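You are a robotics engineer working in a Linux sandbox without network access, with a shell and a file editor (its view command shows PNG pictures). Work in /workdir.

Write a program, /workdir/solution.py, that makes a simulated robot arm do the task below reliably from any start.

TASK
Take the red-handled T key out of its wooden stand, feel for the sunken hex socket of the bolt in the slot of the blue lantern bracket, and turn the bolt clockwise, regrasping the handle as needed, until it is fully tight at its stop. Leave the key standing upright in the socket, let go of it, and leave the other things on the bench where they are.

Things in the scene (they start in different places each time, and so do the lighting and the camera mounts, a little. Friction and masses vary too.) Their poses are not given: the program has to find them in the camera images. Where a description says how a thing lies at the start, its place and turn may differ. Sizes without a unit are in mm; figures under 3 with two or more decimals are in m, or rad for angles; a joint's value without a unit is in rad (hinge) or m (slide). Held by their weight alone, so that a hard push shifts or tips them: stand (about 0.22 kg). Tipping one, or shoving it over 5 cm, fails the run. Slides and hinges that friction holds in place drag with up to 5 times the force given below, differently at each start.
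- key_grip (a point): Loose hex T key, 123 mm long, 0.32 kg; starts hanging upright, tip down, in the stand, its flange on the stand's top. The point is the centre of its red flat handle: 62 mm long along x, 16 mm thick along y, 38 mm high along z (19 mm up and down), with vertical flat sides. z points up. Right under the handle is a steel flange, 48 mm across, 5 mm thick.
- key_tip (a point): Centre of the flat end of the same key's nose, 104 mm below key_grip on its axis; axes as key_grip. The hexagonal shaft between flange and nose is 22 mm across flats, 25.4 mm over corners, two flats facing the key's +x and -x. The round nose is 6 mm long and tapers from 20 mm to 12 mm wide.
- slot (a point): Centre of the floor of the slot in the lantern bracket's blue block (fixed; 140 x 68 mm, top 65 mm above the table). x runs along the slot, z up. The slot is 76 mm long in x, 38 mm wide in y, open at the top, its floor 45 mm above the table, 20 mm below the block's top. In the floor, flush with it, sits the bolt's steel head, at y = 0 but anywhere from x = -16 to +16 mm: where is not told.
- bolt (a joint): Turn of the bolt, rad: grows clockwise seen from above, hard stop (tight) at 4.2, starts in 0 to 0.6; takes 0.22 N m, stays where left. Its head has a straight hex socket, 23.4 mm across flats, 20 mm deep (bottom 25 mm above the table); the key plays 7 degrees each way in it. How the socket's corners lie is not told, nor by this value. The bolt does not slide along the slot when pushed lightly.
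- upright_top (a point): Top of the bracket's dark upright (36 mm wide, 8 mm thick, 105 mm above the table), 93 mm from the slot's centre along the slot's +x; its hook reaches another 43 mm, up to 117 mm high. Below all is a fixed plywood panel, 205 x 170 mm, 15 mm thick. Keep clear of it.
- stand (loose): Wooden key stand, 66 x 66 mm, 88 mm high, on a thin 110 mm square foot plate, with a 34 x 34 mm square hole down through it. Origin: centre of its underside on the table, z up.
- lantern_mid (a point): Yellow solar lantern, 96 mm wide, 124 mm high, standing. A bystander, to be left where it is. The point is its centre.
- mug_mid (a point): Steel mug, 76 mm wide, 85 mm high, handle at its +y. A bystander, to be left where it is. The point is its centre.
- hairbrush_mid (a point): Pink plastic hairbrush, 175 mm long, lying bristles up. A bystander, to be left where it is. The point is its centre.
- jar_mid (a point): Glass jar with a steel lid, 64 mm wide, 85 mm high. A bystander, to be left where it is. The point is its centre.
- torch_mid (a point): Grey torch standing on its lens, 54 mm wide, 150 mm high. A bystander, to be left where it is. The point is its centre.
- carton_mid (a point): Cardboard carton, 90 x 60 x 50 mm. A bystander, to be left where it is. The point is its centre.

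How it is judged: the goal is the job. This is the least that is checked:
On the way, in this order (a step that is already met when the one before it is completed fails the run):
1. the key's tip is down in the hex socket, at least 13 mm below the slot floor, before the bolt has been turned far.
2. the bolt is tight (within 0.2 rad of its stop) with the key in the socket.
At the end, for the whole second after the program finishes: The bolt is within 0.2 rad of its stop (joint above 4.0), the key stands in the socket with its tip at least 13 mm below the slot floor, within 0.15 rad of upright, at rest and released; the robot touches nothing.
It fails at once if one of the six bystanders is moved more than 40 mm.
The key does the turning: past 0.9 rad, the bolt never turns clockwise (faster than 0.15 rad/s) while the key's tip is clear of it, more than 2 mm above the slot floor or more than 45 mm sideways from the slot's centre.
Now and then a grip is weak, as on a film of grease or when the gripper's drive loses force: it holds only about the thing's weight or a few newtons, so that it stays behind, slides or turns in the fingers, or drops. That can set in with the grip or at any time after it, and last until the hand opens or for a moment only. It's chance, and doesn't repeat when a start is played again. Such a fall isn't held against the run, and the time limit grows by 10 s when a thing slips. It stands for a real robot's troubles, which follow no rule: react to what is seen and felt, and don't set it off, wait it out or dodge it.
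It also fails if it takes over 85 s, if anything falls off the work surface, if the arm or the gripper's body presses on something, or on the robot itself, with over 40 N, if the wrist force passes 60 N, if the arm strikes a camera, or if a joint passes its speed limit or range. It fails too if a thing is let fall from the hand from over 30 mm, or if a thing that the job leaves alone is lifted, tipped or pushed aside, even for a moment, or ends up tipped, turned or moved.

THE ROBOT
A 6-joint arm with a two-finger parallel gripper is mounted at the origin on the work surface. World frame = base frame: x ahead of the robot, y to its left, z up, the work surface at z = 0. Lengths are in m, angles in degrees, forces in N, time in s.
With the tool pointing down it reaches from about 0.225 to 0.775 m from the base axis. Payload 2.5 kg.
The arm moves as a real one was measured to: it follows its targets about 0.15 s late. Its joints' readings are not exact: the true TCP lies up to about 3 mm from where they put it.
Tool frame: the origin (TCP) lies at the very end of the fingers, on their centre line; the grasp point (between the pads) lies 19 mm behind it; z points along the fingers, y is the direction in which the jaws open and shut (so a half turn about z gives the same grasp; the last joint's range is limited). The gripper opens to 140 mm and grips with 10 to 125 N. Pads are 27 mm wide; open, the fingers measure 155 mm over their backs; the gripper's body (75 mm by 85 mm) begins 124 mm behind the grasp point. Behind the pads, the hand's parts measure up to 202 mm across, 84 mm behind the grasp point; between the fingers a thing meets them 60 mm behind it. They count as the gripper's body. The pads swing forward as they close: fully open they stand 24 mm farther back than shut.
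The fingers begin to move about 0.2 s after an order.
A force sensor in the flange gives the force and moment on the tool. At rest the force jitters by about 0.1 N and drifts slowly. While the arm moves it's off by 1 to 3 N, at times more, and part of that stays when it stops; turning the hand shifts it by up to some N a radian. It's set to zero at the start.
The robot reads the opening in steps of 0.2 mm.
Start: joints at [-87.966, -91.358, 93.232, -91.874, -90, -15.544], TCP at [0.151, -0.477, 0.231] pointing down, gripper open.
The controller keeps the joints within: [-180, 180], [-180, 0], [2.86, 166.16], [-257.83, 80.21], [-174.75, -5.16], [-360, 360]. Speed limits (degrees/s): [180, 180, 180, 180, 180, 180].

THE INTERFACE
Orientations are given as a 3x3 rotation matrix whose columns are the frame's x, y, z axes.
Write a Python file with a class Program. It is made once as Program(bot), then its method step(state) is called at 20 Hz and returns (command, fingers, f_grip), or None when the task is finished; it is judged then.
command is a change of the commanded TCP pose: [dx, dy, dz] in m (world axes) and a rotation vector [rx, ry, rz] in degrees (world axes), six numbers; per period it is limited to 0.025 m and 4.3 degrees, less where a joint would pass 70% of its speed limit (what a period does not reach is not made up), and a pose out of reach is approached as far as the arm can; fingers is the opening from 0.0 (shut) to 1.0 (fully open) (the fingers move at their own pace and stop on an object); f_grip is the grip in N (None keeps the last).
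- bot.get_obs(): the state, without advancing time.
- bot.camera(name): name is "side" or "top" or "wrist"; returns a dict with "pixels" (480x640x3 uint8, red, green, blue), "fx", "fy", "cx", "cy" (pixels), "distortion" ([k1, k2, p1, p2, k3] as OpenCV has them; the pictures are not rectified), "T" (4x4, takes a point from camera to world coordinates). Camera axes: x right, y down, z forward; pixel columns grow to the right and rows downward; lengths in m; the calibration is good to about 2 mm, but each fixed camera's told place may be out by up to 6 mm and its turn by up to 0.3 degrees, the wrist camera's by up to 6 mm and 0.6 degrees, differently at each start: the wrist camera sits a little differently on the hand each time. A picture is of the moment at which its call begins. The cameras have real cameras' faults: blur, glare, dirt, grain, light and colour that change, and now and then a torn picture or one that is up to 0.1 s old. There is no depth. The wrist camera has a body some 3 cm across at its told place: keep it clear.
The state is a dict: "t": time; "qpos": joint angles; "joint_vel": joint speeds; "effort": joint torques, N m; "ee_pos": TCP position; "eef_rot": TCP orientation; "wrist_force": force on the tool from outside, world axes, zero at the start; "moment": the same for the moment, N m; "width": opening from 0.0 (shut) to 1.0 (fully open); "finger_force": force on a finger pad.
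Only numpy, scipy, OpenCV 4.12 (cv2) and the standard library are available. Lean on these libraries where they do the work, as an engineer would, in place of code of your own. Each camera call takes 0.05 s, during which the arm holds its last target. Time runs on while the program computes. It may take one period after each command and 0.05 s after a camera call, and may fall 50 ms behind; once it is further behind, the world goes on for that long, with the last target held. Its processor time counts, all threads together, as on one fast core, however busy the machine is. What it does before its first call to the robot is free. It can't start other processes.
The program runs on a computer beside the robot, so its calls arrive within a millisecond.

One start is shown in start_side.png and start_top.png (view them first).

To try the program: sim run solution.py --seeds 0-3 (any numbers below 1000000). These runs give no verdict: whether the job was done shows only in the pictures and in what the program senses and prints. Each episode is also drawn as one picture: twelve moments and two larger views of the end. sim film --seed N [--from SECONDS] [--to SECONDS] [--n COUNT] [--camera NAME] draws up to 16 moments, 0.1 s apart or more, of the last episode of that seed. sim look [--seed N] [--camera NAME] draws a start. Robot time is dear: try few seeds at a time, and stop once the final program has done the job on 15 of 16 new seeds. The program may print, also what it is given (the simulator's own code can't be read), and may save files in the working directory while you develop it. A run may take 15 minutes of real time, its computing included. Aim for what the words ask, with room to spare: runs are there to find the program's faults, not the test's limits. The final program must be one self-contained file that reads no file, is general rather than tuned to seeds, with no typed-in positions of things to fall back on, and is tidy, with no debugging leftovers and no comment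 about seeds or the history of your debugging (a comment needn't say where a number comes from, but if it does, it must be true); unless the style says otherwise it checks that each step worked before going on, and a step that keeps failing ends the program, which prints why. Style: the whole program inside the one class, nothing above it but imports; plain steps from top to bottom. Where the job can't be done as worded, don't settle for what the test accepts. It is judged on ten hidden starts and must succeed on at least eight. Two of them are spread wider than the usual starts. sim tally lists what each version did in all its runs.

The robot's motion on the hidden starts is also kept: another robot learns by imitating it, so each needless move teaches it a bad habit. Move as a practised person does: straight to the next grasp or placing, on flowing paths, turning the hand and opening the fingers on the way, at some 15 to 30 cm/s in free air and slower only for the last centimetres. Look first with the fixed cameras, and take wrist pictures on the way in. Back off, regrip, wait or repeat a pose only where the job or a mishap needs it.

View /workdir/start_side.png

View /workdir/start_top.png

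```bash
cd /workdir; ls -la; sim --help; sim run --help; sim look --help; sim film --help; nproc; python -V
```

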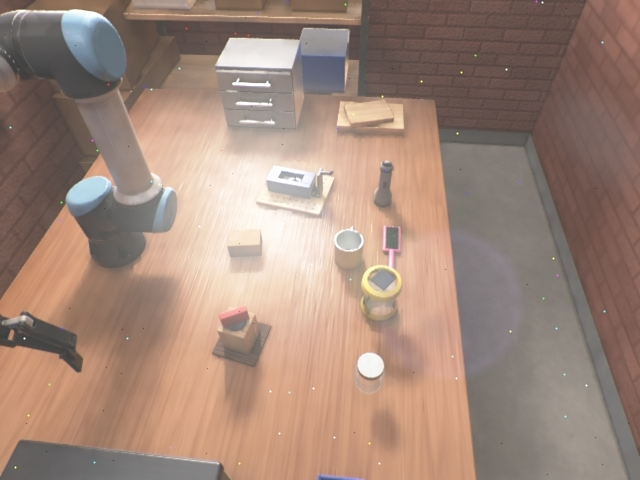

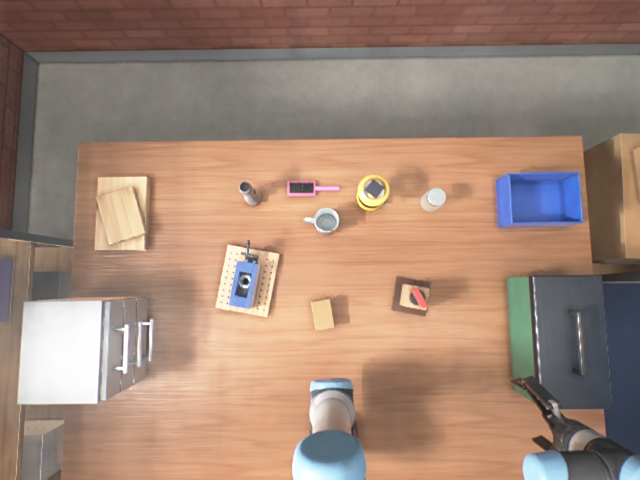

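```text
total 624
drwxr-xr-x  3 agent agent   4096 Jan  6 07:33 .
drwxr-xr-x 23 root  root    4096 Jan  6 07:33 ..
drwxr-xr-x  2 agent agent   4096 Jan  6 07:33 pics
-rw-r--r--  1 agent agent 337321 Jan  1  1970 start_side.png
-rw-r--r--  1 agent agent 282902 Jan  1  1970 start_top.png
usage: sim [-h] {run,look,film,tally} ...

positional arguments:
  {run,look,film,tally}

options:
  -h, --help            show this help message and exit
usage: sim run [-h] [--seeds SEEDS] [--film] program

positional arguments:
  program

options:
  -h, --help     show this help message and exit
  --seeds SEEDS
  --film
usage: sim look [-h] [--seed SEED] [--camera CAMERA]

options:
  -h, --help       show this help message and exit
  --seed SEED
  --camera CAMERA
usage: sim film [-h] [--seed SEED] [--from START] [--to STOP] [--n N]
                [--camera CAMERA]

options:
  -h, --help       show this help message and exit
  --seed SEED
  --from START
  --to STOP
  --n N
  --camera CAMERA
4
Python 3.13.15
```

```bash
cd /workdir; for s in 0 1 2 3; do sim look --seed $s --camera top; done; sim look --seed 0 --camera wrist; sim look --seed 0; ls pics; python -c "import cv2,scipy,numpy;print(cv2.__version__,scipy.__version__,numpy.__version__)"; pip list 2>/dev/null; sim tally
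```

```text
picture: /workdir/pics/look_1.png
picture: /workdir/pics/look_2.png
picture: /workdir/pics/look_3.png
picture: /workdir/pics/look_4.png
picture: /workdir/pics/look_5.png
picture: /workdir/pics/look_6.png
look_1.png
look_2.png
look_3.png
look_4.png
look_5.png
look_6.png
4.12.0 1.16.1 2.3.5
no runs yet
```

```bash
cd /workdir; python -c "
import cv2,numpy as np
ims=[cv2.imread(f'pics/look_{i}.png') for i in range(1,7)]
print([i.shape for i in ims])
cv2.imwrite('m.png',np.vstack([np.hstack(ims[0:2]),np.hstack(ims[2:4]),np.hstack(ims[4:6])]))"
```

View /workdir/m.png

```text
[(480, 640, 3), (480, 640, 3), (480, 640, 3), (480, 640, 3), (480, 640, 3), (480, 640, 3)]
```

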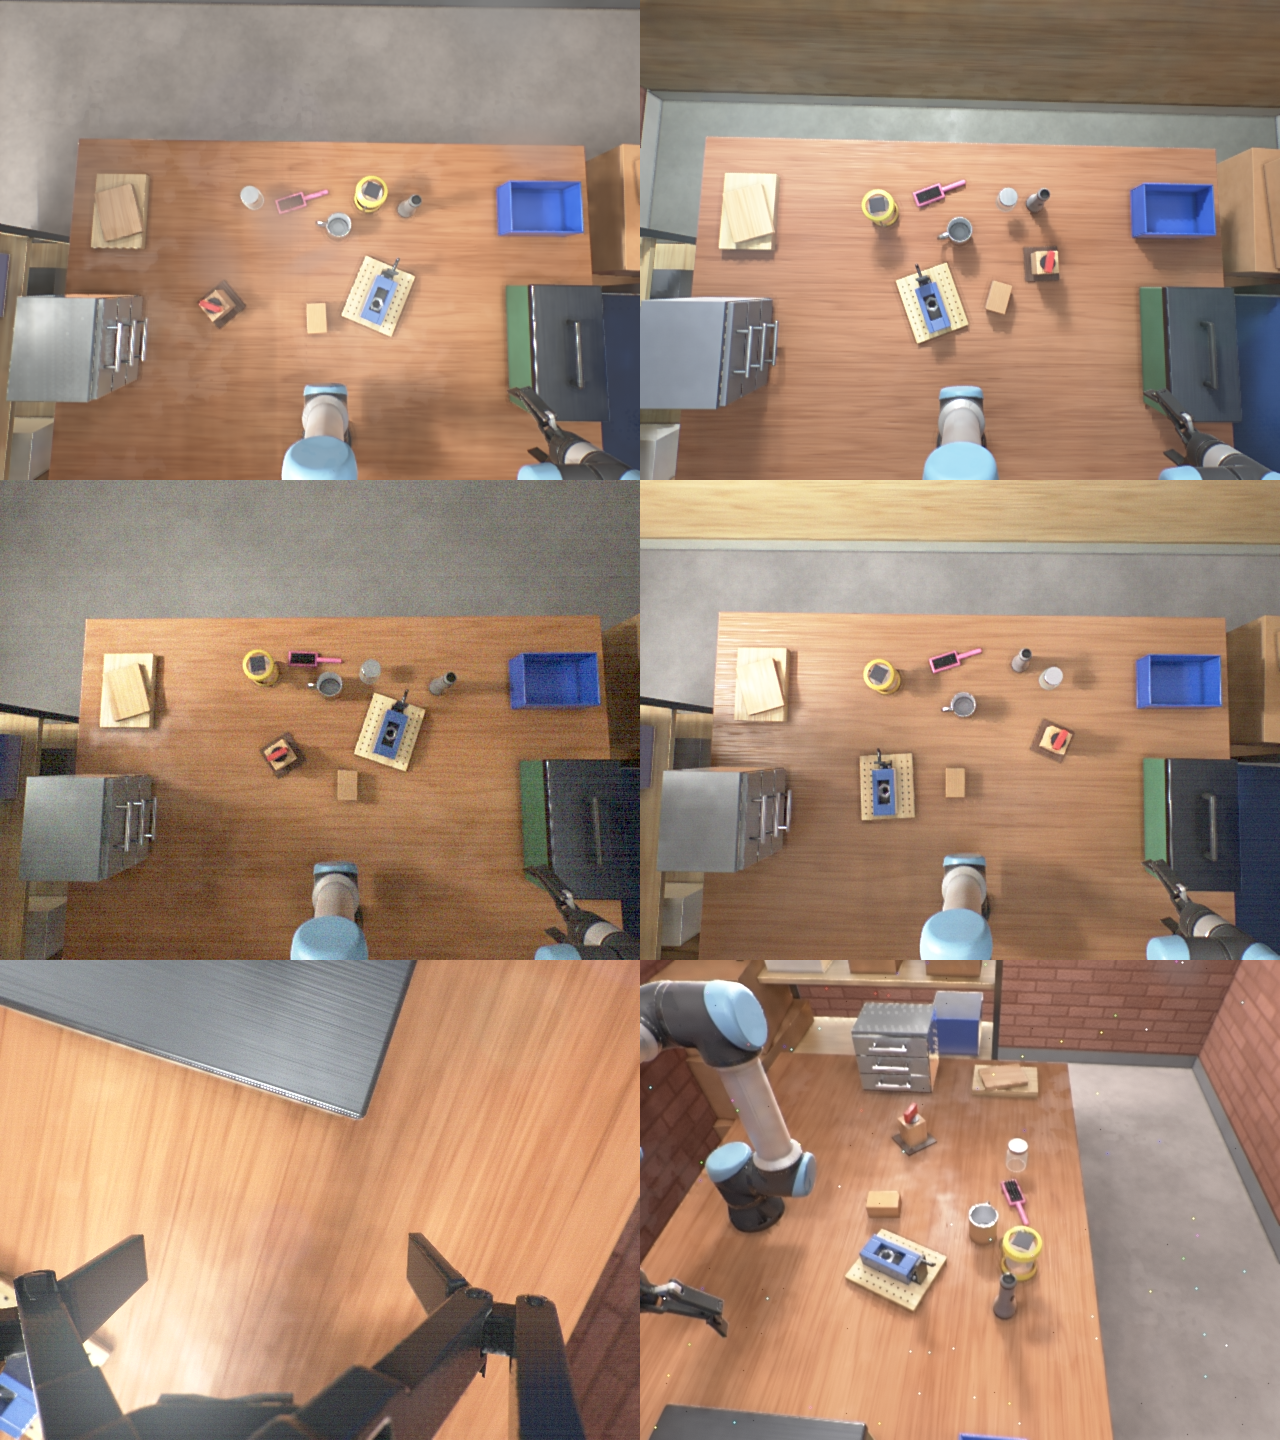

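```bash
cd /workdir; mkdir -p dev data; cat > dev/probe.py <<'E'
import numpy as np, pickle, time, os
class Program:
    def __init__(self, bot):
        self.bot=bot
    def step(self, s):
        d={'s':s}
        for n in ('top','side','wrist'):
            d[n]=self.bot.camera(n)
        d['top2']=self.bot.camera('top'); d['side2']=self.bot.camera('side')
        k=len([f for f in os.listdir('/workdir/data') if f.startswith('p')])
        pickle.dump(d,open(f'/workdir/data/p{time.time_ns()}.pkl','wb'))
        np.set_printoptions(precision=4,suppress=True)
        print(s)
        for n in ('top','side','wrist'):
            print(n,{k:v for k,v in d[n].items() if k!='pixels'})
        return None
E
sim run dev/probe.py --seeds 0-1; ls data pics; sim tally
```

```text
seed 0: ran (1.55 s)
  peaks (forces smoothed over 0.04 s; joint_speed as a share of its limit): {'wrist_N': 0.02, 'joint_speed': 0.0}
  printed:
    {'t': 0.0, 'qpos': array([-87.9664, -91.3581,  93.2324, -91.8738, -90.0002, -15.5455]), 'joint_vel': array([ 0.0746, -0.0527, -0.1589, -0.0295, -0.1327, -0.0012]), 'effort': array([  0.0206, -22.7268, -23.7045,  -2.6664,  -0.0034,   0.0106]), 'ee_pos': array([ 0.151 , -0.4767,  0.2312]), 'eef_rot': array([[ 0.302 , -0.9533, -0.    ],
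           [-0.9533, -0.302 ,  0.    ],
           [-0.    ,  0.    , -1.    ]]), 'wrist_force': array([0., 0., 0.]), 'moment': array([-0.    , -0.0004,  0.0002]), 'finger_force': 0.0, 'width': 0.9997714285714285}
    top {'fx': 381.9, 'fy': 381.9, 'cx': 325.7, 'cy': 241.8, 'distortion': array([0., 0., 0., 0., 0.]), 'T': array([[ 0.0111, -0.9943,  0.1065,  0.4774],
           [-0.9999, -0.011 ,  0.0016,  0.0094],
           [-0.0004, -0.1065, -0.9943,  1.2406],
           [ 0.    ,  0.    ,  0.    ,  1.    ]])}
    side {'fx': 435.7, 'fy': 435.16, 'cx': 324.36, 'cy': 240.75, 'distortion': array([-0.0547,  0.0589, -0.0007,  0.0007, -0.0194]), 'T': array([[ 0.9964,  0.0578, -0.0623,  0.6728],
           [ 0.0844, -0.761 ,  0.6432, -0.7347],
           [-0.0102, -0.6461, -0.7632,  0.9733],
           [ 0.    ,  0.    ,  0.    ,  1.    ]])}
    wrist {'fx': 390.76, 'fy': 390.24, 'cx': 317.52, 'cy': 240.43, 'distortion': array([-0.0522,  0.0589,  0.0002,  0.0008, -0.0194]), 'T': array([[-0.9533, -0.2954, -0.0625,  0.1497],
           [-0.302 ,  0.9323,  0.1989, -0.5505],
           [-0.0005,  0.2085, -0.978 ,  0.4558],
           [ 0.    ,  0.    ,  0.    ,  1.    ]])}
seed 1: ran (1.55 s)
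  peaks (forces smoothed over 0.04 s; joint_speed as a share of its limit): {'wrist_N': 0.02, 'joint_speed': 0.0}
  printed:
    {'t': 0.0, 'qpos': array([-87.9664, -91.3581,  93.2317, -91.8738, -90.0002, -15.5441]), 'joint_vel': array([-0.0291,  0.0204, -0.1368,  0.0267,  0.1559,  0.1297]), 'effort': array([  0.0264, -22.7615, -23.6914,  -2.6625,   0.0258,   0.0247]), 'ee_pos': array([ 0.151 , -0.4767,  0.2312]), 'eef_rot': array([[ 0.302 , -0.9533, -0.    ],
           [-0.9533, -0.302 , -0.    ],
           [ 0.    ,  0.    , -1.    ]]), 'wrist_force': array([0., 0., 0.]), 'moment': array([0.0046, 0.0031, 0.0017]), 'finger_force': 0.0, 'width': 0.9997714285714285}
    top {'fx': 381.9, 'fy': 381.9, 'cx': 325.7, 'cy': 241.8, 'distortion': array([0., 0., 0., 0., 0.]), 'T': array([[ 0.0143, -0.9938,  0.1102,  0.4768],
           [-0.9996, -0.017 , -0.0239,  0.0301],
           [ 0.0256, -0.1098, -0.9936,  1.2225],
           [ 0.    ,  0.    ,  0.    ,  1.    ]])}
    side {'fx': 435.7, 'fy': 435.16, 'cx': 324.36, 'cy': 240.75, 'distortion': array([-0.0547,  0.0589, -0.0007,  0.0007, -0.0194]), 'T': array([[ 0.9915,  0.094 , -0.0896,  0.6892],
           [ 0.1298, -0.7469,  0.6521, -0.7373],
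           [-0.0056, -0.6582, -0.7528,  0.9691],
           [ 0.    ,  0.    ,  0.    ,  1.    ]])}
    wrist {'fx': 390.76, 'fy': 390.24, 'cx': 317.52, 'cy': 240.43, 'distortion': array([-0.0522,  0.0589,  0.0002,  0.0008, -0.0194]), 'T': array([[-0.9533, -0.2954, -0.0625,  0.1497],
           [-0.302 ,  0.9323,  0.1989, -0.5505],
           [-0.0005,  0.2085, -0.978 ,  0.4558],
           [ 0.    ,  0.    ,  0.    ,  1.    ]])}
2 run
data:
p1799220867185081480.pkl
p1799220867950234778.pkl

pics:
look_1.png
look_2.png
look_3.png
look_4.png
look_5.png
look_6.png
version 1, dev/probe.py: 2 runs, on seeds 0-1; peak wrist force 0 N, highest fall 0 mm, largest shift of a thing to be left alone 0 mm
The program as it stands hasn't run.
```

```bash
cd /workdir; mkdir -p looks; time (for s in $(seq 0 39); do f=$(sim look --seed $s --camera top | cut -d' ' -f2); cp $f looks/top_$s.png; done); python -c "
import cv2,numpy as np
ims=[cv2.imread(f'looks/top_{i}.png')[130:380,160:500] for i in range(40)]
cv2.imwrite('m.png',np.vstack([np.hstack(ims[r*5:r*5+5]) for r in range(8)]))"
```

View /workdir/m.png

```text

real	1m25.491s
user	0m1.292s
sys	0m0.355s
```

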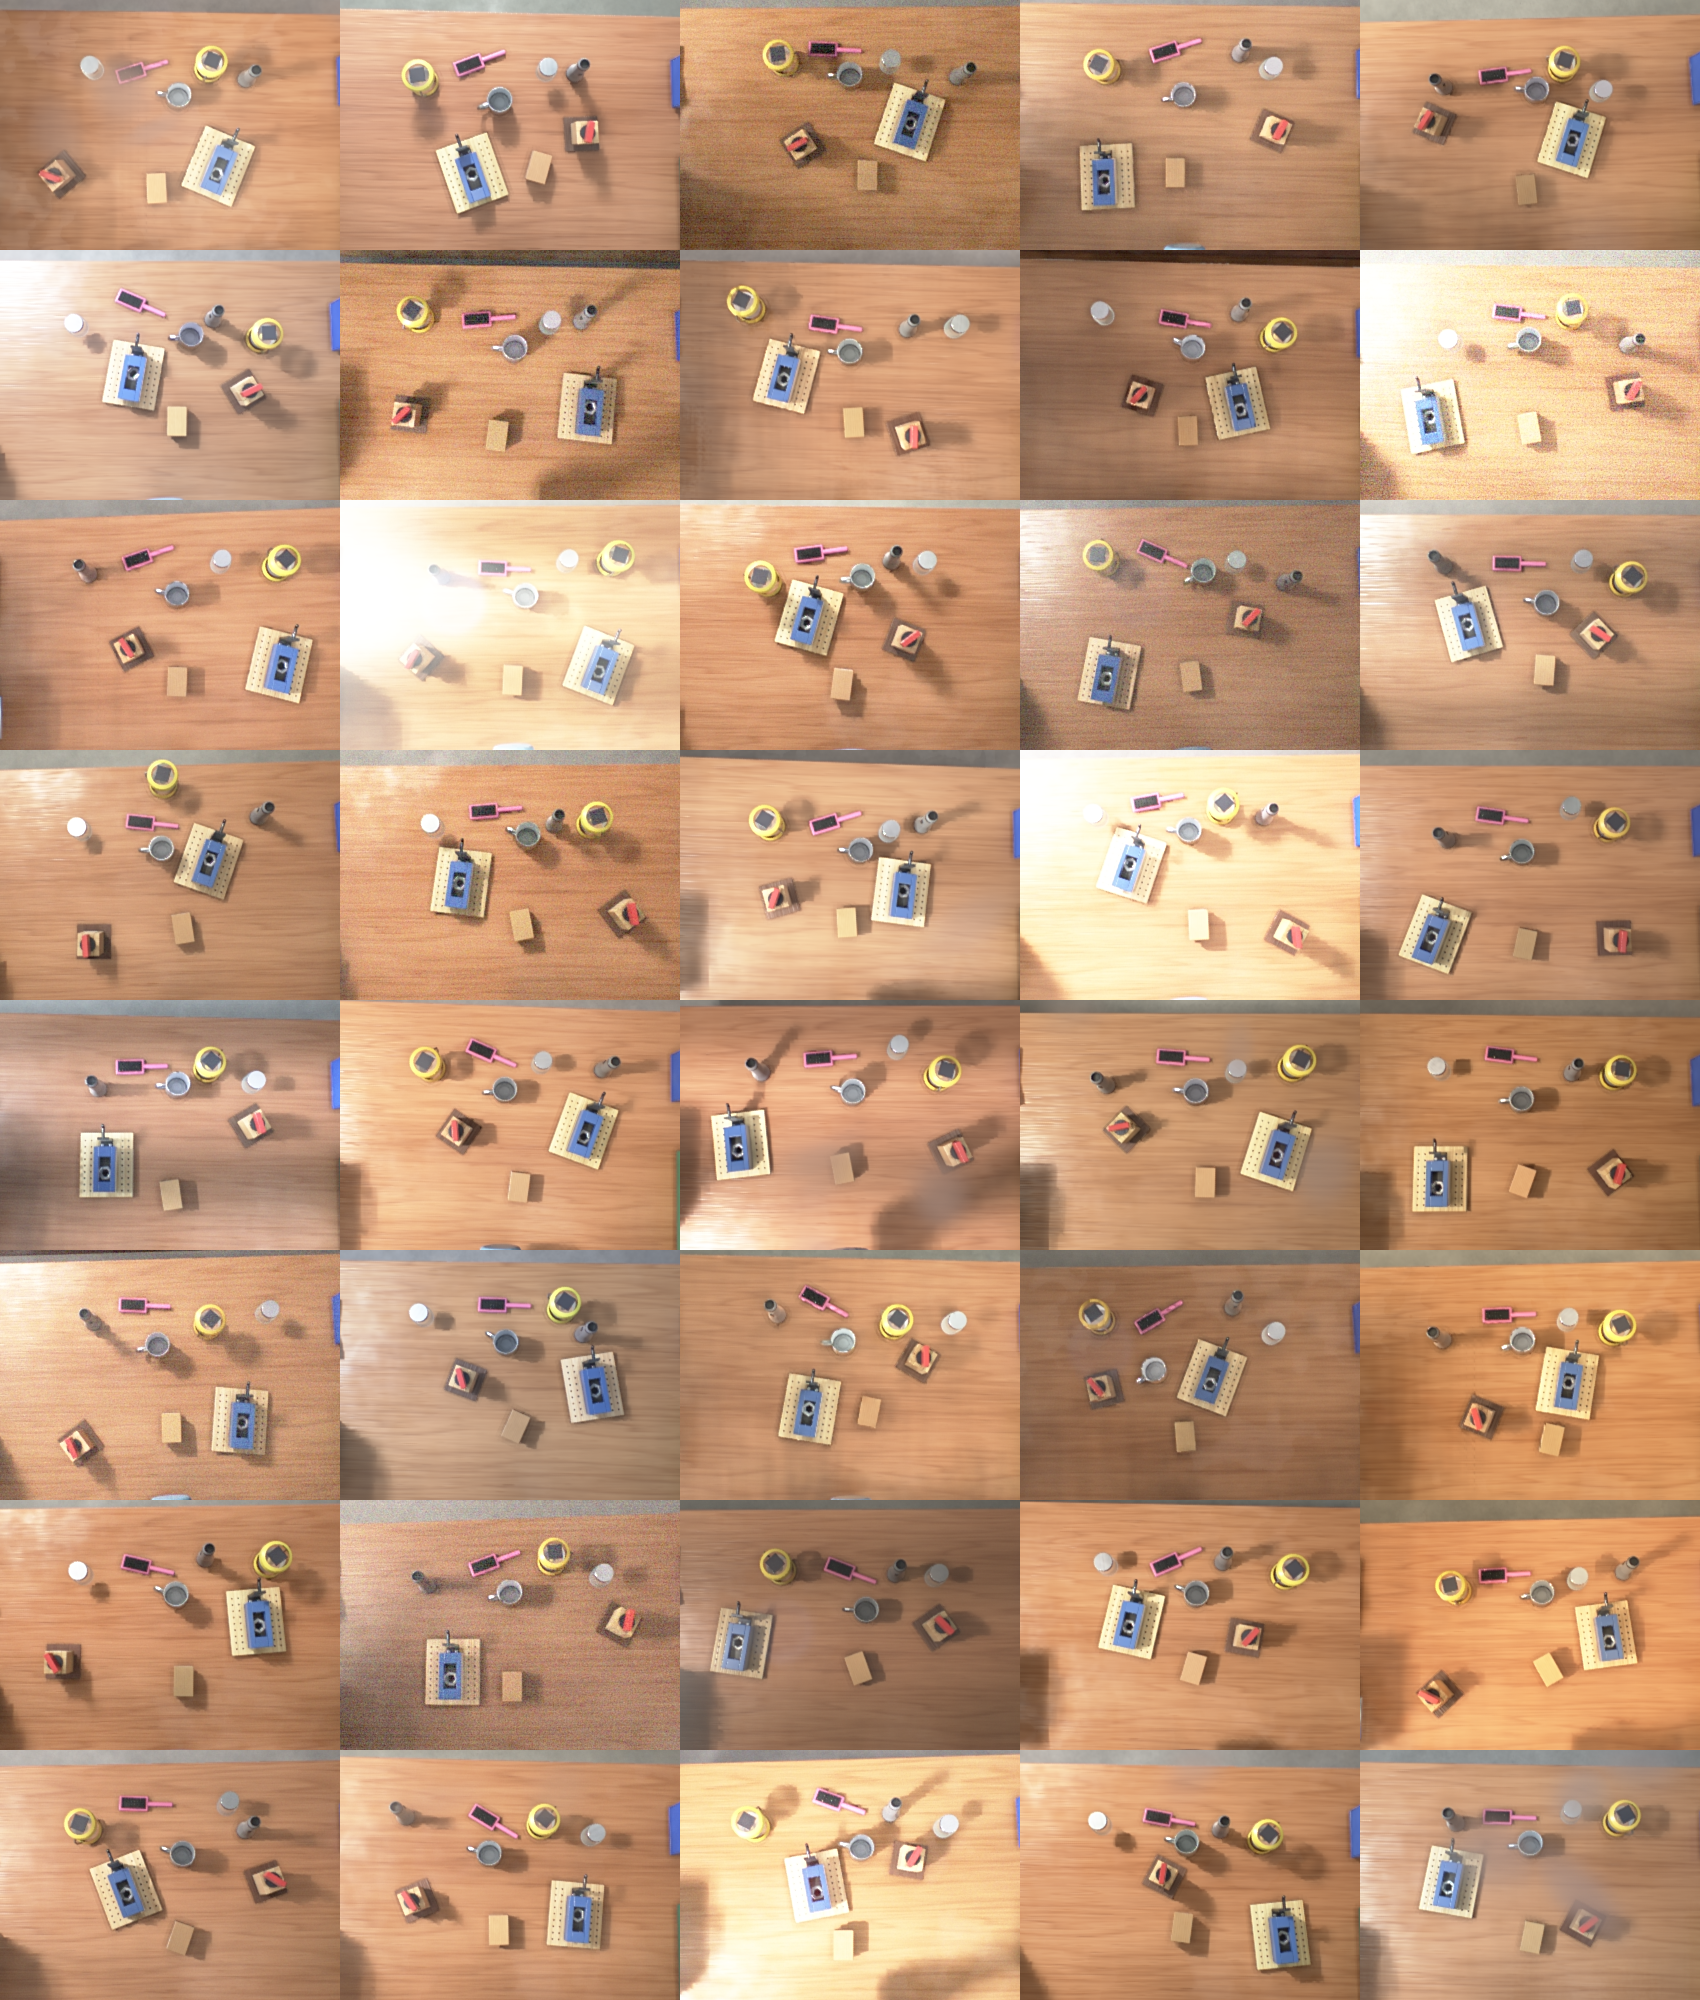

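```bash
cd /workdir; mv $(ls data/p1* | head -1) data/s0.pkl; mv $(ls data/p1* | head -1) data/s1.pkl
for s in 2 9 11 18 32 37 39 22; do sim run dev/probe.py --seeds $s >/dev/null; mv data/p1*.pkl data/s$s.pkl; done
for s in $(seq 0 39); do f=$(sim look --seed $s --camera side | cut -d' ' -f2); cp $f looks/side_$s.png; done; rm pics/look_*; python -c "
import cv2,numpy as np
ims=[cv2.imread(f'looks/side_{i}.png')[130:400,150:490] for i in range(40)]
cv2.imwrite('m.png',np.vstack([np.hstack(ims[r*5:r*5+5]) for r in range(8)]))"
```

View /workdir/m.png

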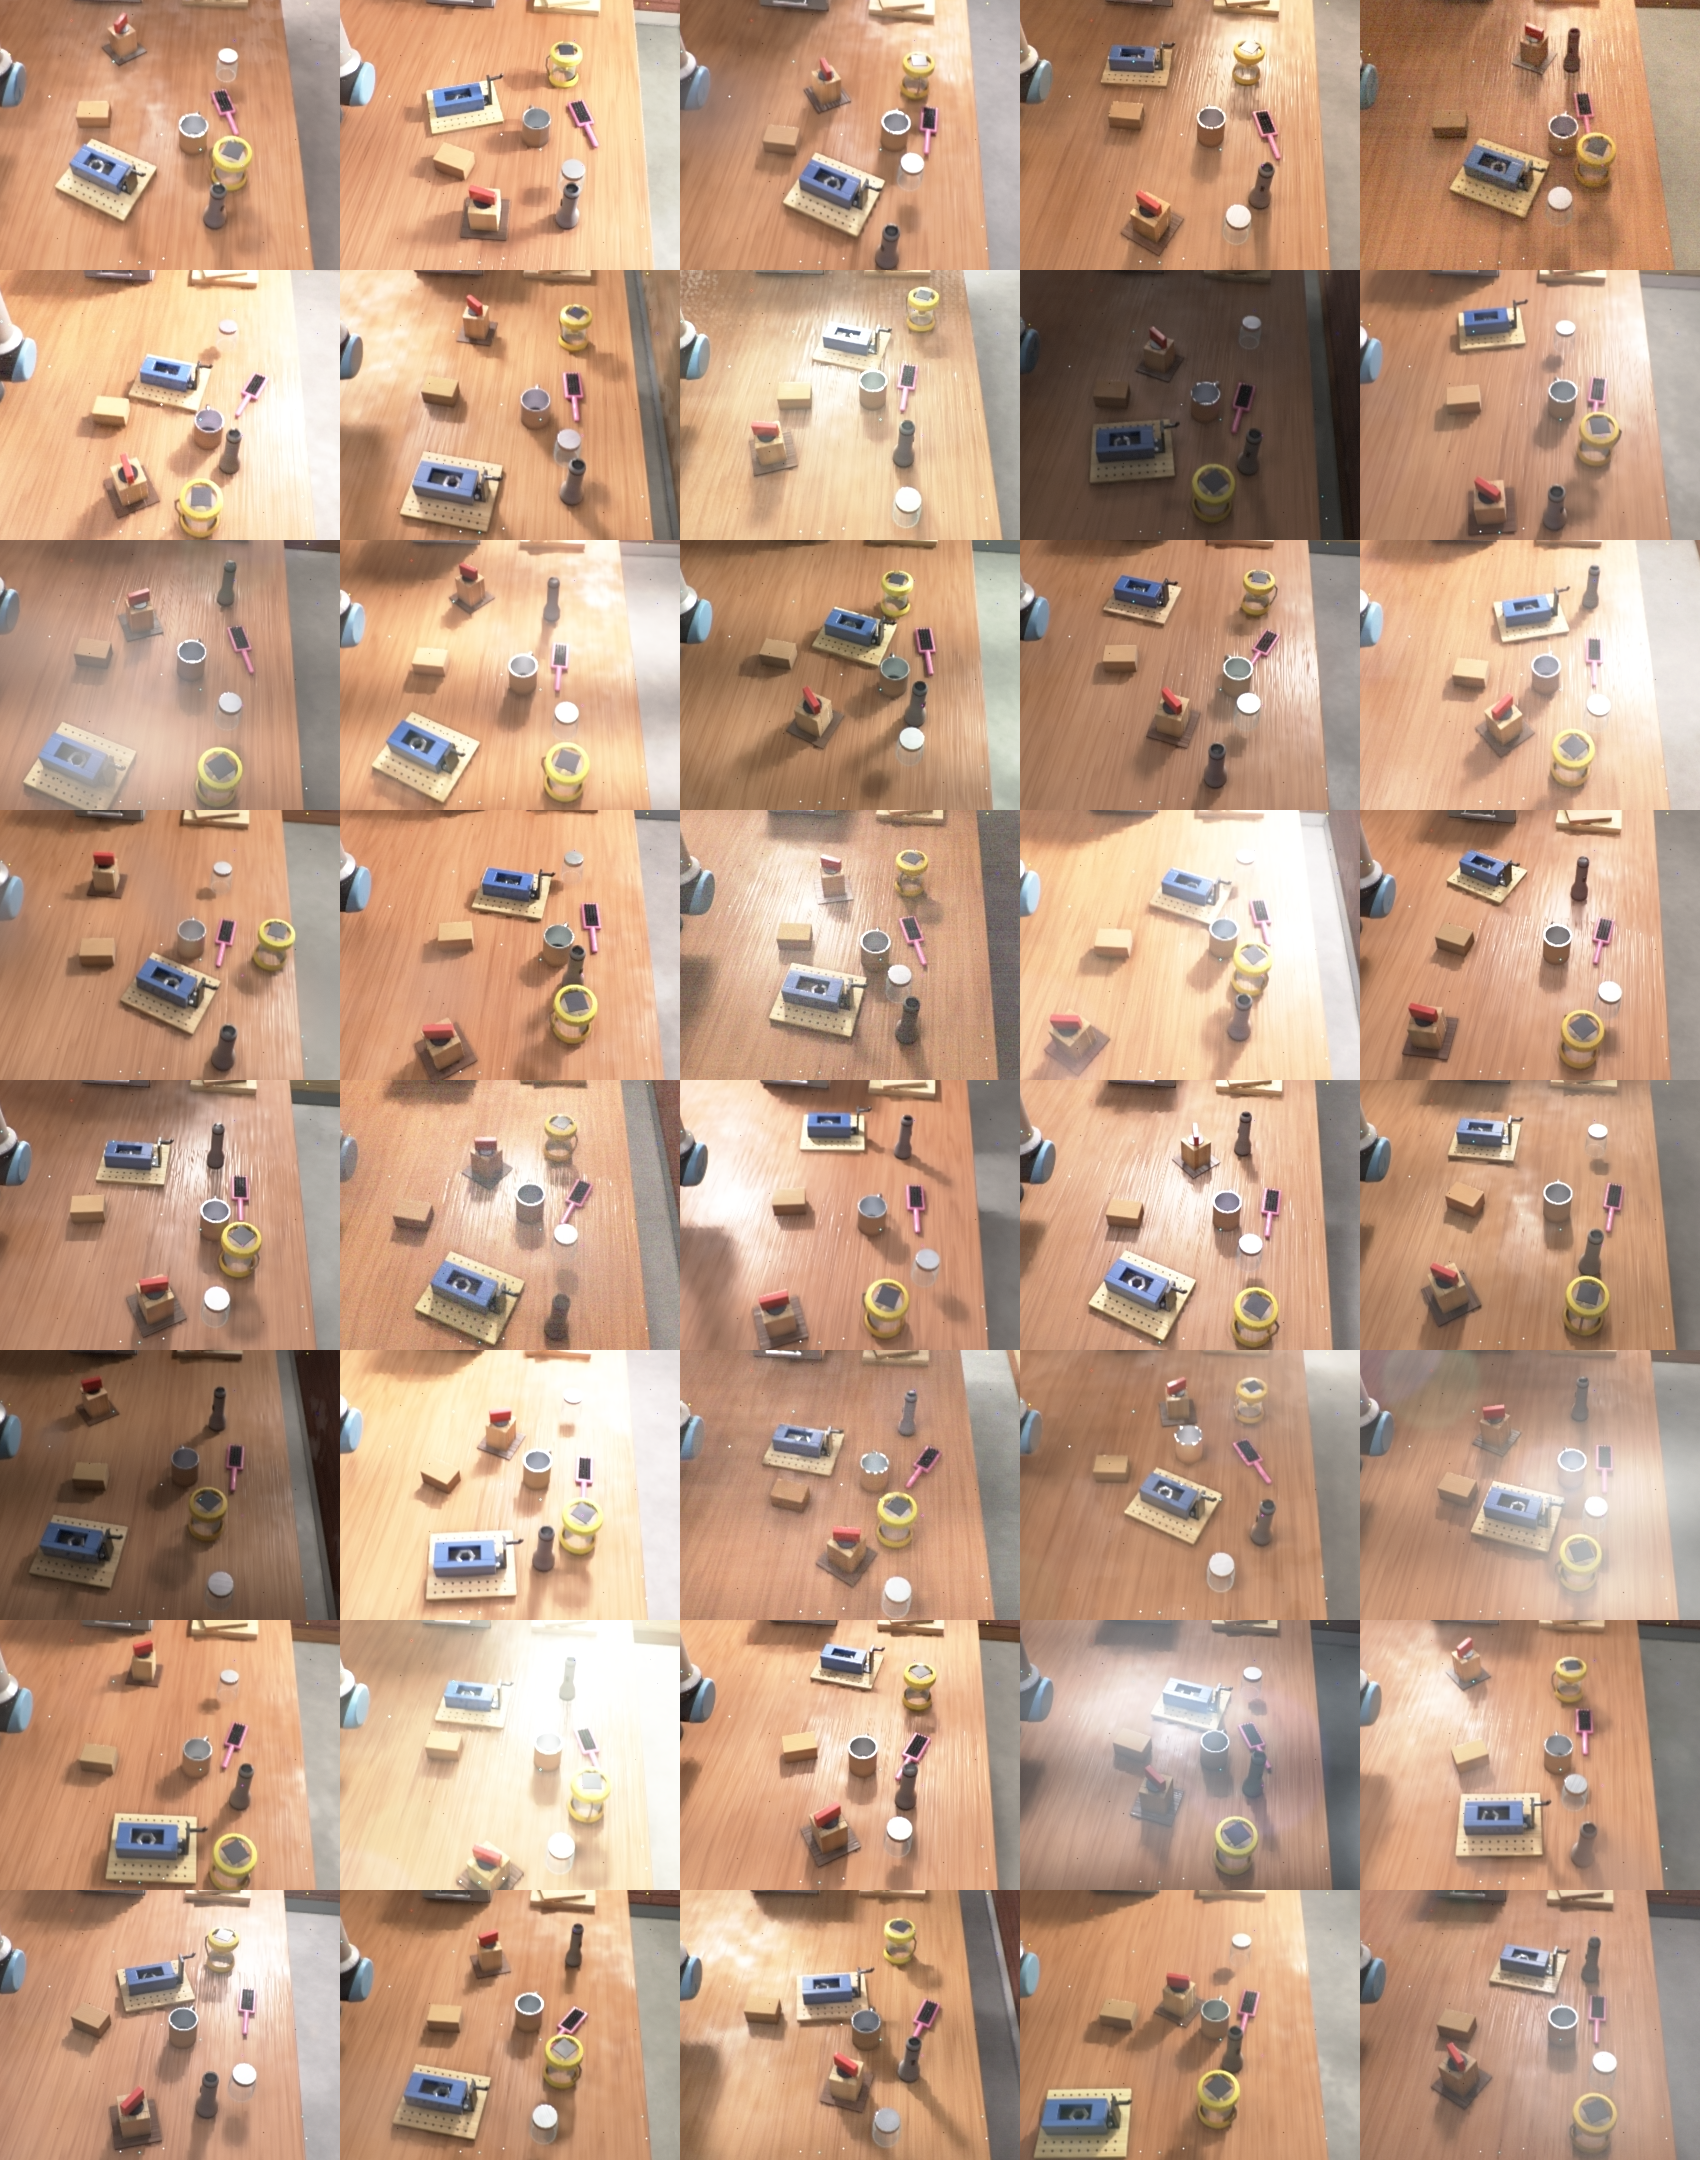

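```bash
cd /workdir; cat > dev/v0.py <<'E'
import cv2,numpy as np,pickle,glob
def K(c): return np.array([[c['fx'],0,c['cx']],[0,c['fy'],c['cy']],[0,0,1.]])
def proj(c,P):
    T=c['T']; p=(P-T[:3,3])@T[:3,:3]
    x,y=p[...,0]/p[...,2],p[...,1]/p[...,2]; k1,k2,p1,p2,k3=c['distortion']; r=x*x+y*y
    g=1+r*(k1+r*(k2+r*k3))
    return np.stack([c['fx']*(x*g+2*p1*x*y+p2*(r+2*x*x))+c['cx'],c['fy']*(y*g+p1*(r+2*y*y)+2*p2*x*y)+c['cy']],-1)
def plan(c,z,x0=.2,x1=.8,y0=-.5,y1=.5,res=.003):
    X,Y=np.meshgrid(np.arange(x0,x1,res),np.arange(y0,y1,res))
    uv=proj(c,np.stack([X,Y,np.full_like(X,z)],-1)).astype(np.float32)
    return cv2.remap(c['pixels'],uv,None,cv2.INTER_LINEAR)
if __name__=='__main__':
  rows=[]
  for s in (0,2,9,11,37,39):
    d=pickle.load(open(f'data/s{s}.pkl','rb')); r=[]
    for n in('top','side'):
        p=plan(d[n],.125); f=cv2.GaussianBlur(p.astype(np.float32),(0,0),.8); R,G,B=f[...,0],f[...,1],f[...,2]
        red=(R-G)-1.3*np.maximum(G-B,0)-2*np.maximum(B-G,0)
        q=plan(d[n],.065).astype(np.float32); blue=q[...,2]-q[...,0]
        r+=[p[...,::-1],cv2.cvtColor(np.clip(red*2+60,0,255).astype(np.uint8),8),cv2.cvtColor(np.clip(blue*1.5+100,0,255).astype(np.uint8),8)]
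    rows.append(np.hstack(r))
  cv2.imwrite('m.png',np.vstack(rows))
E
python dev/v0.py
```

View /workdir/m.png

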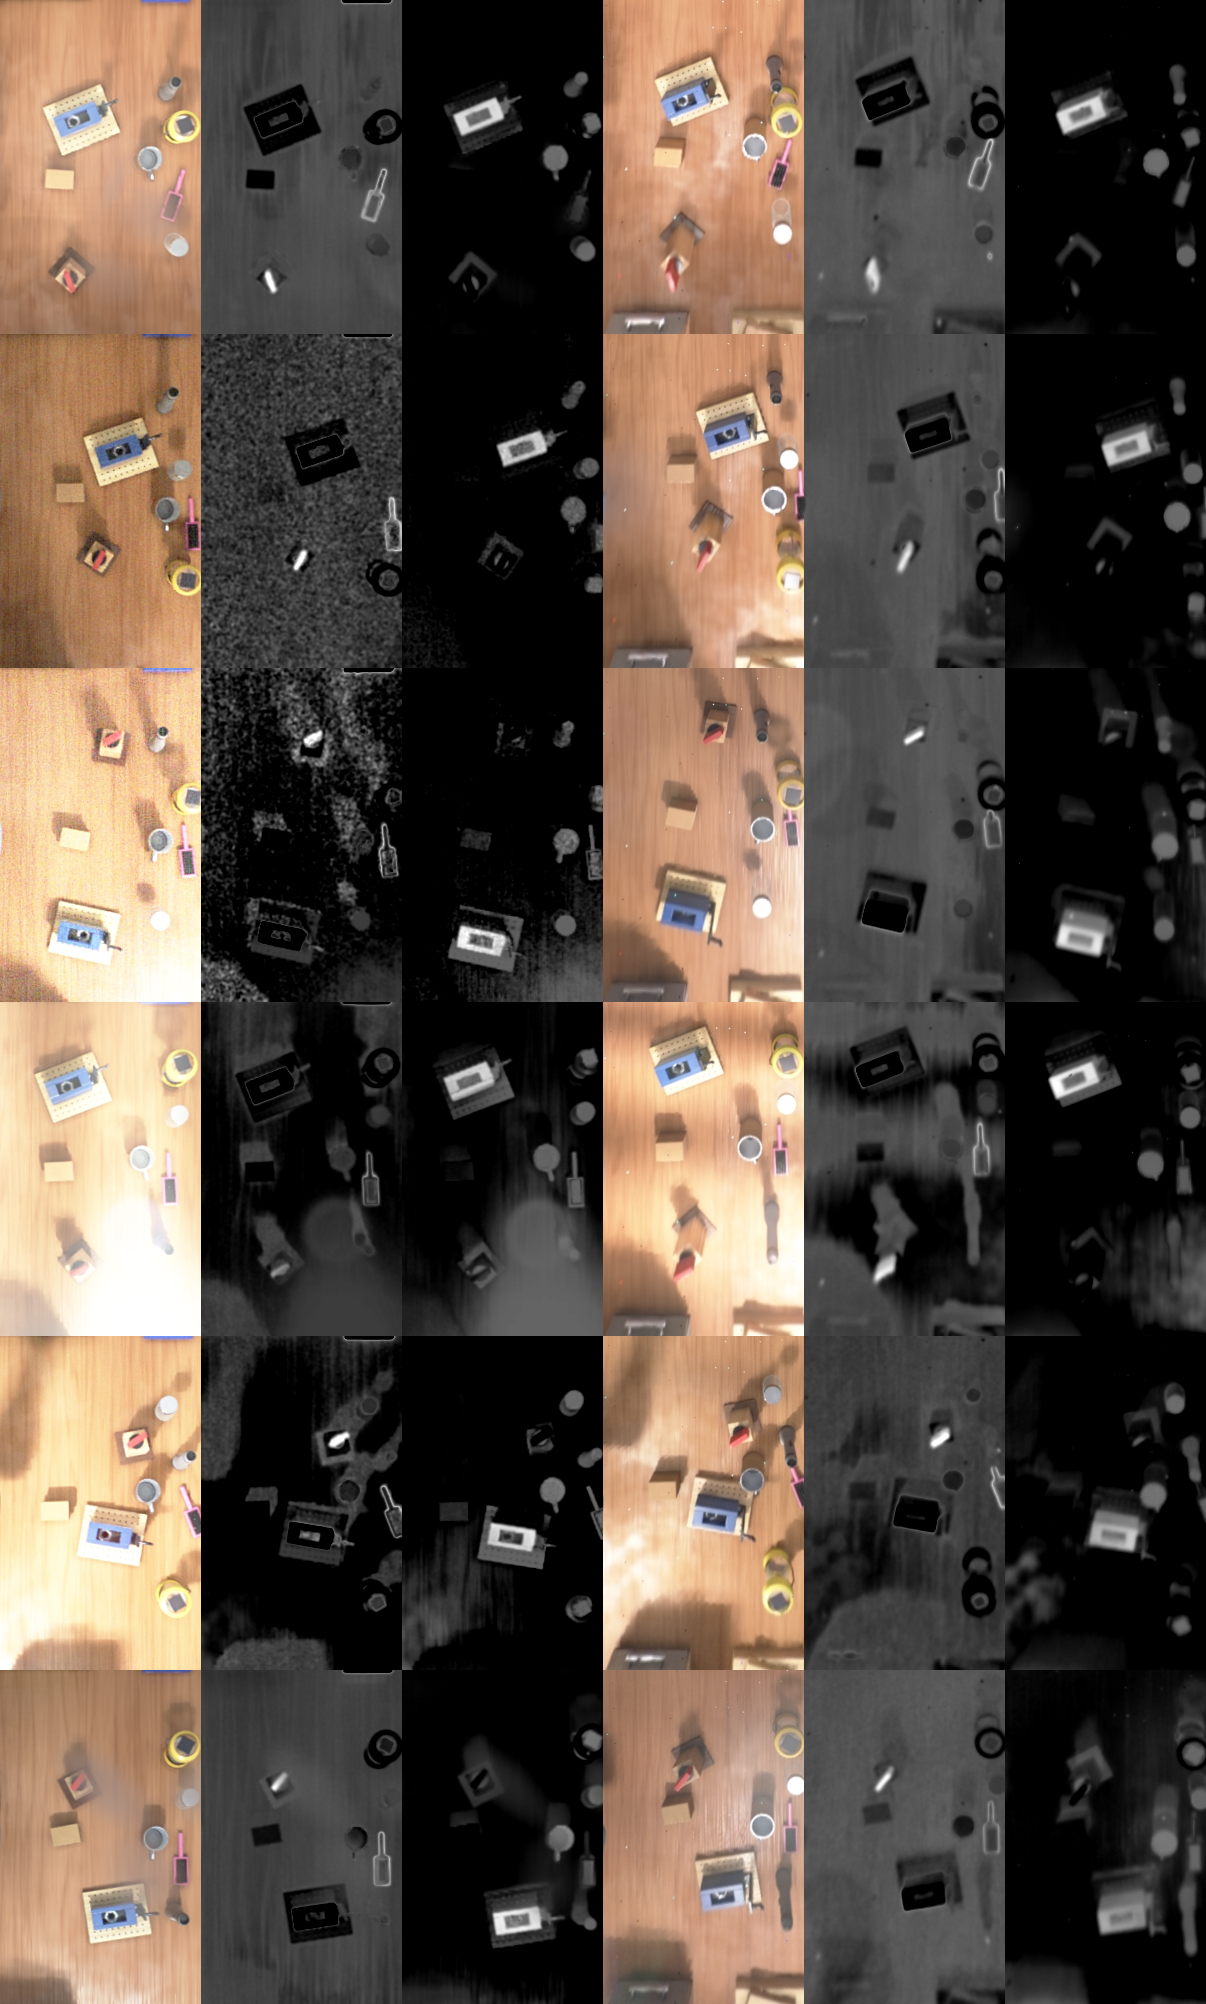

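```bash
cd /workdir; cat > dev/v1.py <<'E'
import cv2,numpy as np,pickle,glob,time
from v0 import proj
cv2.setNumThreads(1)
def red(f):
    R,G,B=f[...,0],f[...,1],f[...,2]
    return (R-G)-1.3*np.maximum(G-B,0)-2*np.maximum(B-G,0)
def blue(f): return f[...,2]-f[...,0]
def find(cams,z,feat,size,hole=None,res=.003):
    xs,ys=np.arange(.18,.82,res),np.arange(-.52,.52,res)
    X,Y=np.meshgrid(xs,ys); P=np.stack([X,Y,np.full_like(X,z)],-1)
    m=0
    for c,w in cams:
        uv=proj(c,P).astype(np.float32)
        f=cv2.GaussianBlur(cv2.medianBlur(c['pixels'],3).astype(np.float32),(0,0),.6)
        m=m+w*cv2.remap(feat(f),uv,None,cv2.INTER_LINEAR,borderMode=cv2.BORDER_REPLICATE)
    n=int(np.hypot(*size)/2/res)+6
    u,v=np.meshgrid(*[np.arange(-n,n+1)*res]*2)
    best=(-1e9,)
    for a in np.radians(np.arange(-90,90,4)):
        x,y=u*np.cos(a)+v*np.sin(a),-u*np.sin(a)+v*np.cos(a)
        box=lambda l,w:np.clip((l/2-abs(x))/res+.5,0,1)*np.clip((w/2-abs(y))/res+.5,0,1)
        ins=box(*size)-(box(*hole) if hole else 0); out=box(size[0]+.024,size[1]+.024)-ins
        r=cv2.filter2D(m,-1,(ins/ins.sum()-out/out.sum()).astype(np.float32))
        _,s,_,(i,j)=cv2.minMaxLoc(r)
        if s>best[0]: best=(s,xs[i],ys[j],np.degrees(a),r,i,j)
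    r=best[4].copy(); cv2.circle(r,best[5:7],int(.09/res),0,-1)
    return np.round(best[:4]+(r.max(),),3)
if __name__=='__main__':
  for s in (0,1,2,9,11,18,22,32,37,39):
    d=pickle.load(open(f'data/s{s}.pkl','rb')); t=time.time()
    for cams in ([(d['top'],.6),(d['side'],.4)],[(d['top'],1)],[(d['side'],1)]):
        print(s,find(cams,.122,red,(.062,.018)),find(cams,.06,blue,(.14,.068),(.076,.038)))
    print(time.time()-t)
  ims=[pickle.load(open(f'data/s{s}.pkl','rb'))['wrist'] for s in (0,1,2,9,11,18,22,32,37,39)]
  d=pickle.load(open(f'data/s0.pkl','rb'))['s']
  o=[]
  for c in ims:
    im=c['pixels'][...,::-1].copy()
    im=cv2.resize(im,None,fx=2,fy=2,interpolation=cv2.INTER_CUBIC)
    for sx in(-1,1):
      for sy in (-1,1):
        for z in(-.024,-.06):
          p=proj(c,d['ee_pos']+d['eef_rot']@np.array([sx*.0135,sy*.07,z]))
          cv2.circle(im,tuple((p*2+.5).round().astype(int).tolist()),2,(0,255,0),-1)
    o.append(im[480:780,80:1080])
  cv2.imwrite('m.png',np.vstack([np.hstack(o[i:i+2]) for i in range(0,10,2)]))
E
python dev/v1.py
```

View /workdir/m.png

```text
0 [53.121  0.408  0.344 70.    37.016] [ 70.732   0.429  -0.154 -22.     27.378]
0 [73.201  0.408  0.347 70.    44.381] [ 75.783   0.429  -0.151 -22.     27.524]
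0 [ 74.918   0.441  -0.196 -22.     46.247] [ 67.687   0.426  -0.154 -22.     27.519]
0.9772720336914062
1 [ 66.203   0.546  -0.241 -10.     36.369] [74.366  0.408  0.098 22.    29.851]
1 [ 97.723   0.546  -0.241 -10.     60.445] [87.023  0.408  0.101 22.    31.533]
1 [7.3013e+01 4.3200e-01 3.2000e-02 2.2000e+01 4.2819e+01] [69.297  0.411  0.092 22.    31.467]
0.9545283317565918
2 [ 66.172   0.498   0.179 -62.     35.97 ] [ 66.94    0.561  -0.157 -18.     27.243]
2 [ 82.015   0.495   0.179 -62.     43.008] [ 76.028   0.561  -0.16  -18.     28.558]
2 [ 63.455   0.57   -0.196 -18.     36.799] [ 58.249   0.561  -0.154 -18.     27.847]
0.9467856884002686
9 [ 64.252   0.531  -0.292 -30.     31.008] [58.952  0.432  0.32  14.    25.017]
9 [77.562  0.687 -0.484 -2.    69.31 ] [72.227  0.435  0.32  14.    28.891]
9 [ 60.771   0.528  -0.292 -30.     26.167] [57.214  0.423  0.32  14.    24.829]
0.9562849998474121
11 [ 51.595   0.405  -0.247 -22.     35.079] [ 65.848   0.402  -0.265 -22.     25.185]
11 [ 62.886   0.405  -0.25  -22.     34.605] [ 61.255   0.399  -0.265 -22.     21.068]
11 [ 81.366   0.423  -0.298 -22.     48.501] [ 74.5     0.405  -0.265 -22.     32.095]
0.9369995594024658
18 [68.191  0.363 -0.307  6.    45.657] [ 48.552   0.579   0.191 -18.     22.643]
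18 [77.404  0.723 -0.481  2.    70.018] [ 60.886   0.579   0.188 -18.     25.583]
18 [65.101  0.363 -0.307  2.    36.18 ] [ 39.845   0.576   0.197 -18.     21.647]
0.9106724262237549
22 [67.332  0.462 -0.316 22.    56.391] [66.725  0.471  0.356  6.    25.451]
22 [78.384  0.462 -0.316 26.    70.522] [82.517  0.471  0.353  6.    27.735]
22 [52.907  0.462 -0.313 22.    44.766] [54.627  0.471  0.362  6.    27.293]
0.9557356834411621
32 [64.539  0.558 -0.244 42.    31.699] [44.233  0.495  0.38  -6.    19.045]
32 [73.374  0.558 -0.244 42.    32.887] [53.787  0.495  0.38  -6.    22.011]
32 [51.287  0.558 -0.244 42.    39.955] [30.98   0.492  0.38  -6.    18.942]
0.9967994689941406
37 [ 76.367   0.609  -0.19  -34.     37.853] [61.306  0.525  0.104 10.    22.442]
37 [85.902  0.525  0.098 10.    70.981] [75.429  0.528  0.104 10.    24.721]
37 [ 71.181   0.606  -0.187 -34.     37.756] [44.993  0.522  0.107 10.    31.163]
0.9760003089904785
39 [ 52.538   0.435  -0.166 -50.     23.049] [ 55.596   0.546   0.251 -10.     23.613]
39 [64.425  0.543  0.239  2.    60.269] [ 71.282   0.546   0.251 -10.     29.812]
39 [ 59.448   0.435  -0.163 -54.     14.865] [ 32.066   0.546   0.251 -10.     19.716]
0.9852614402770996
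```

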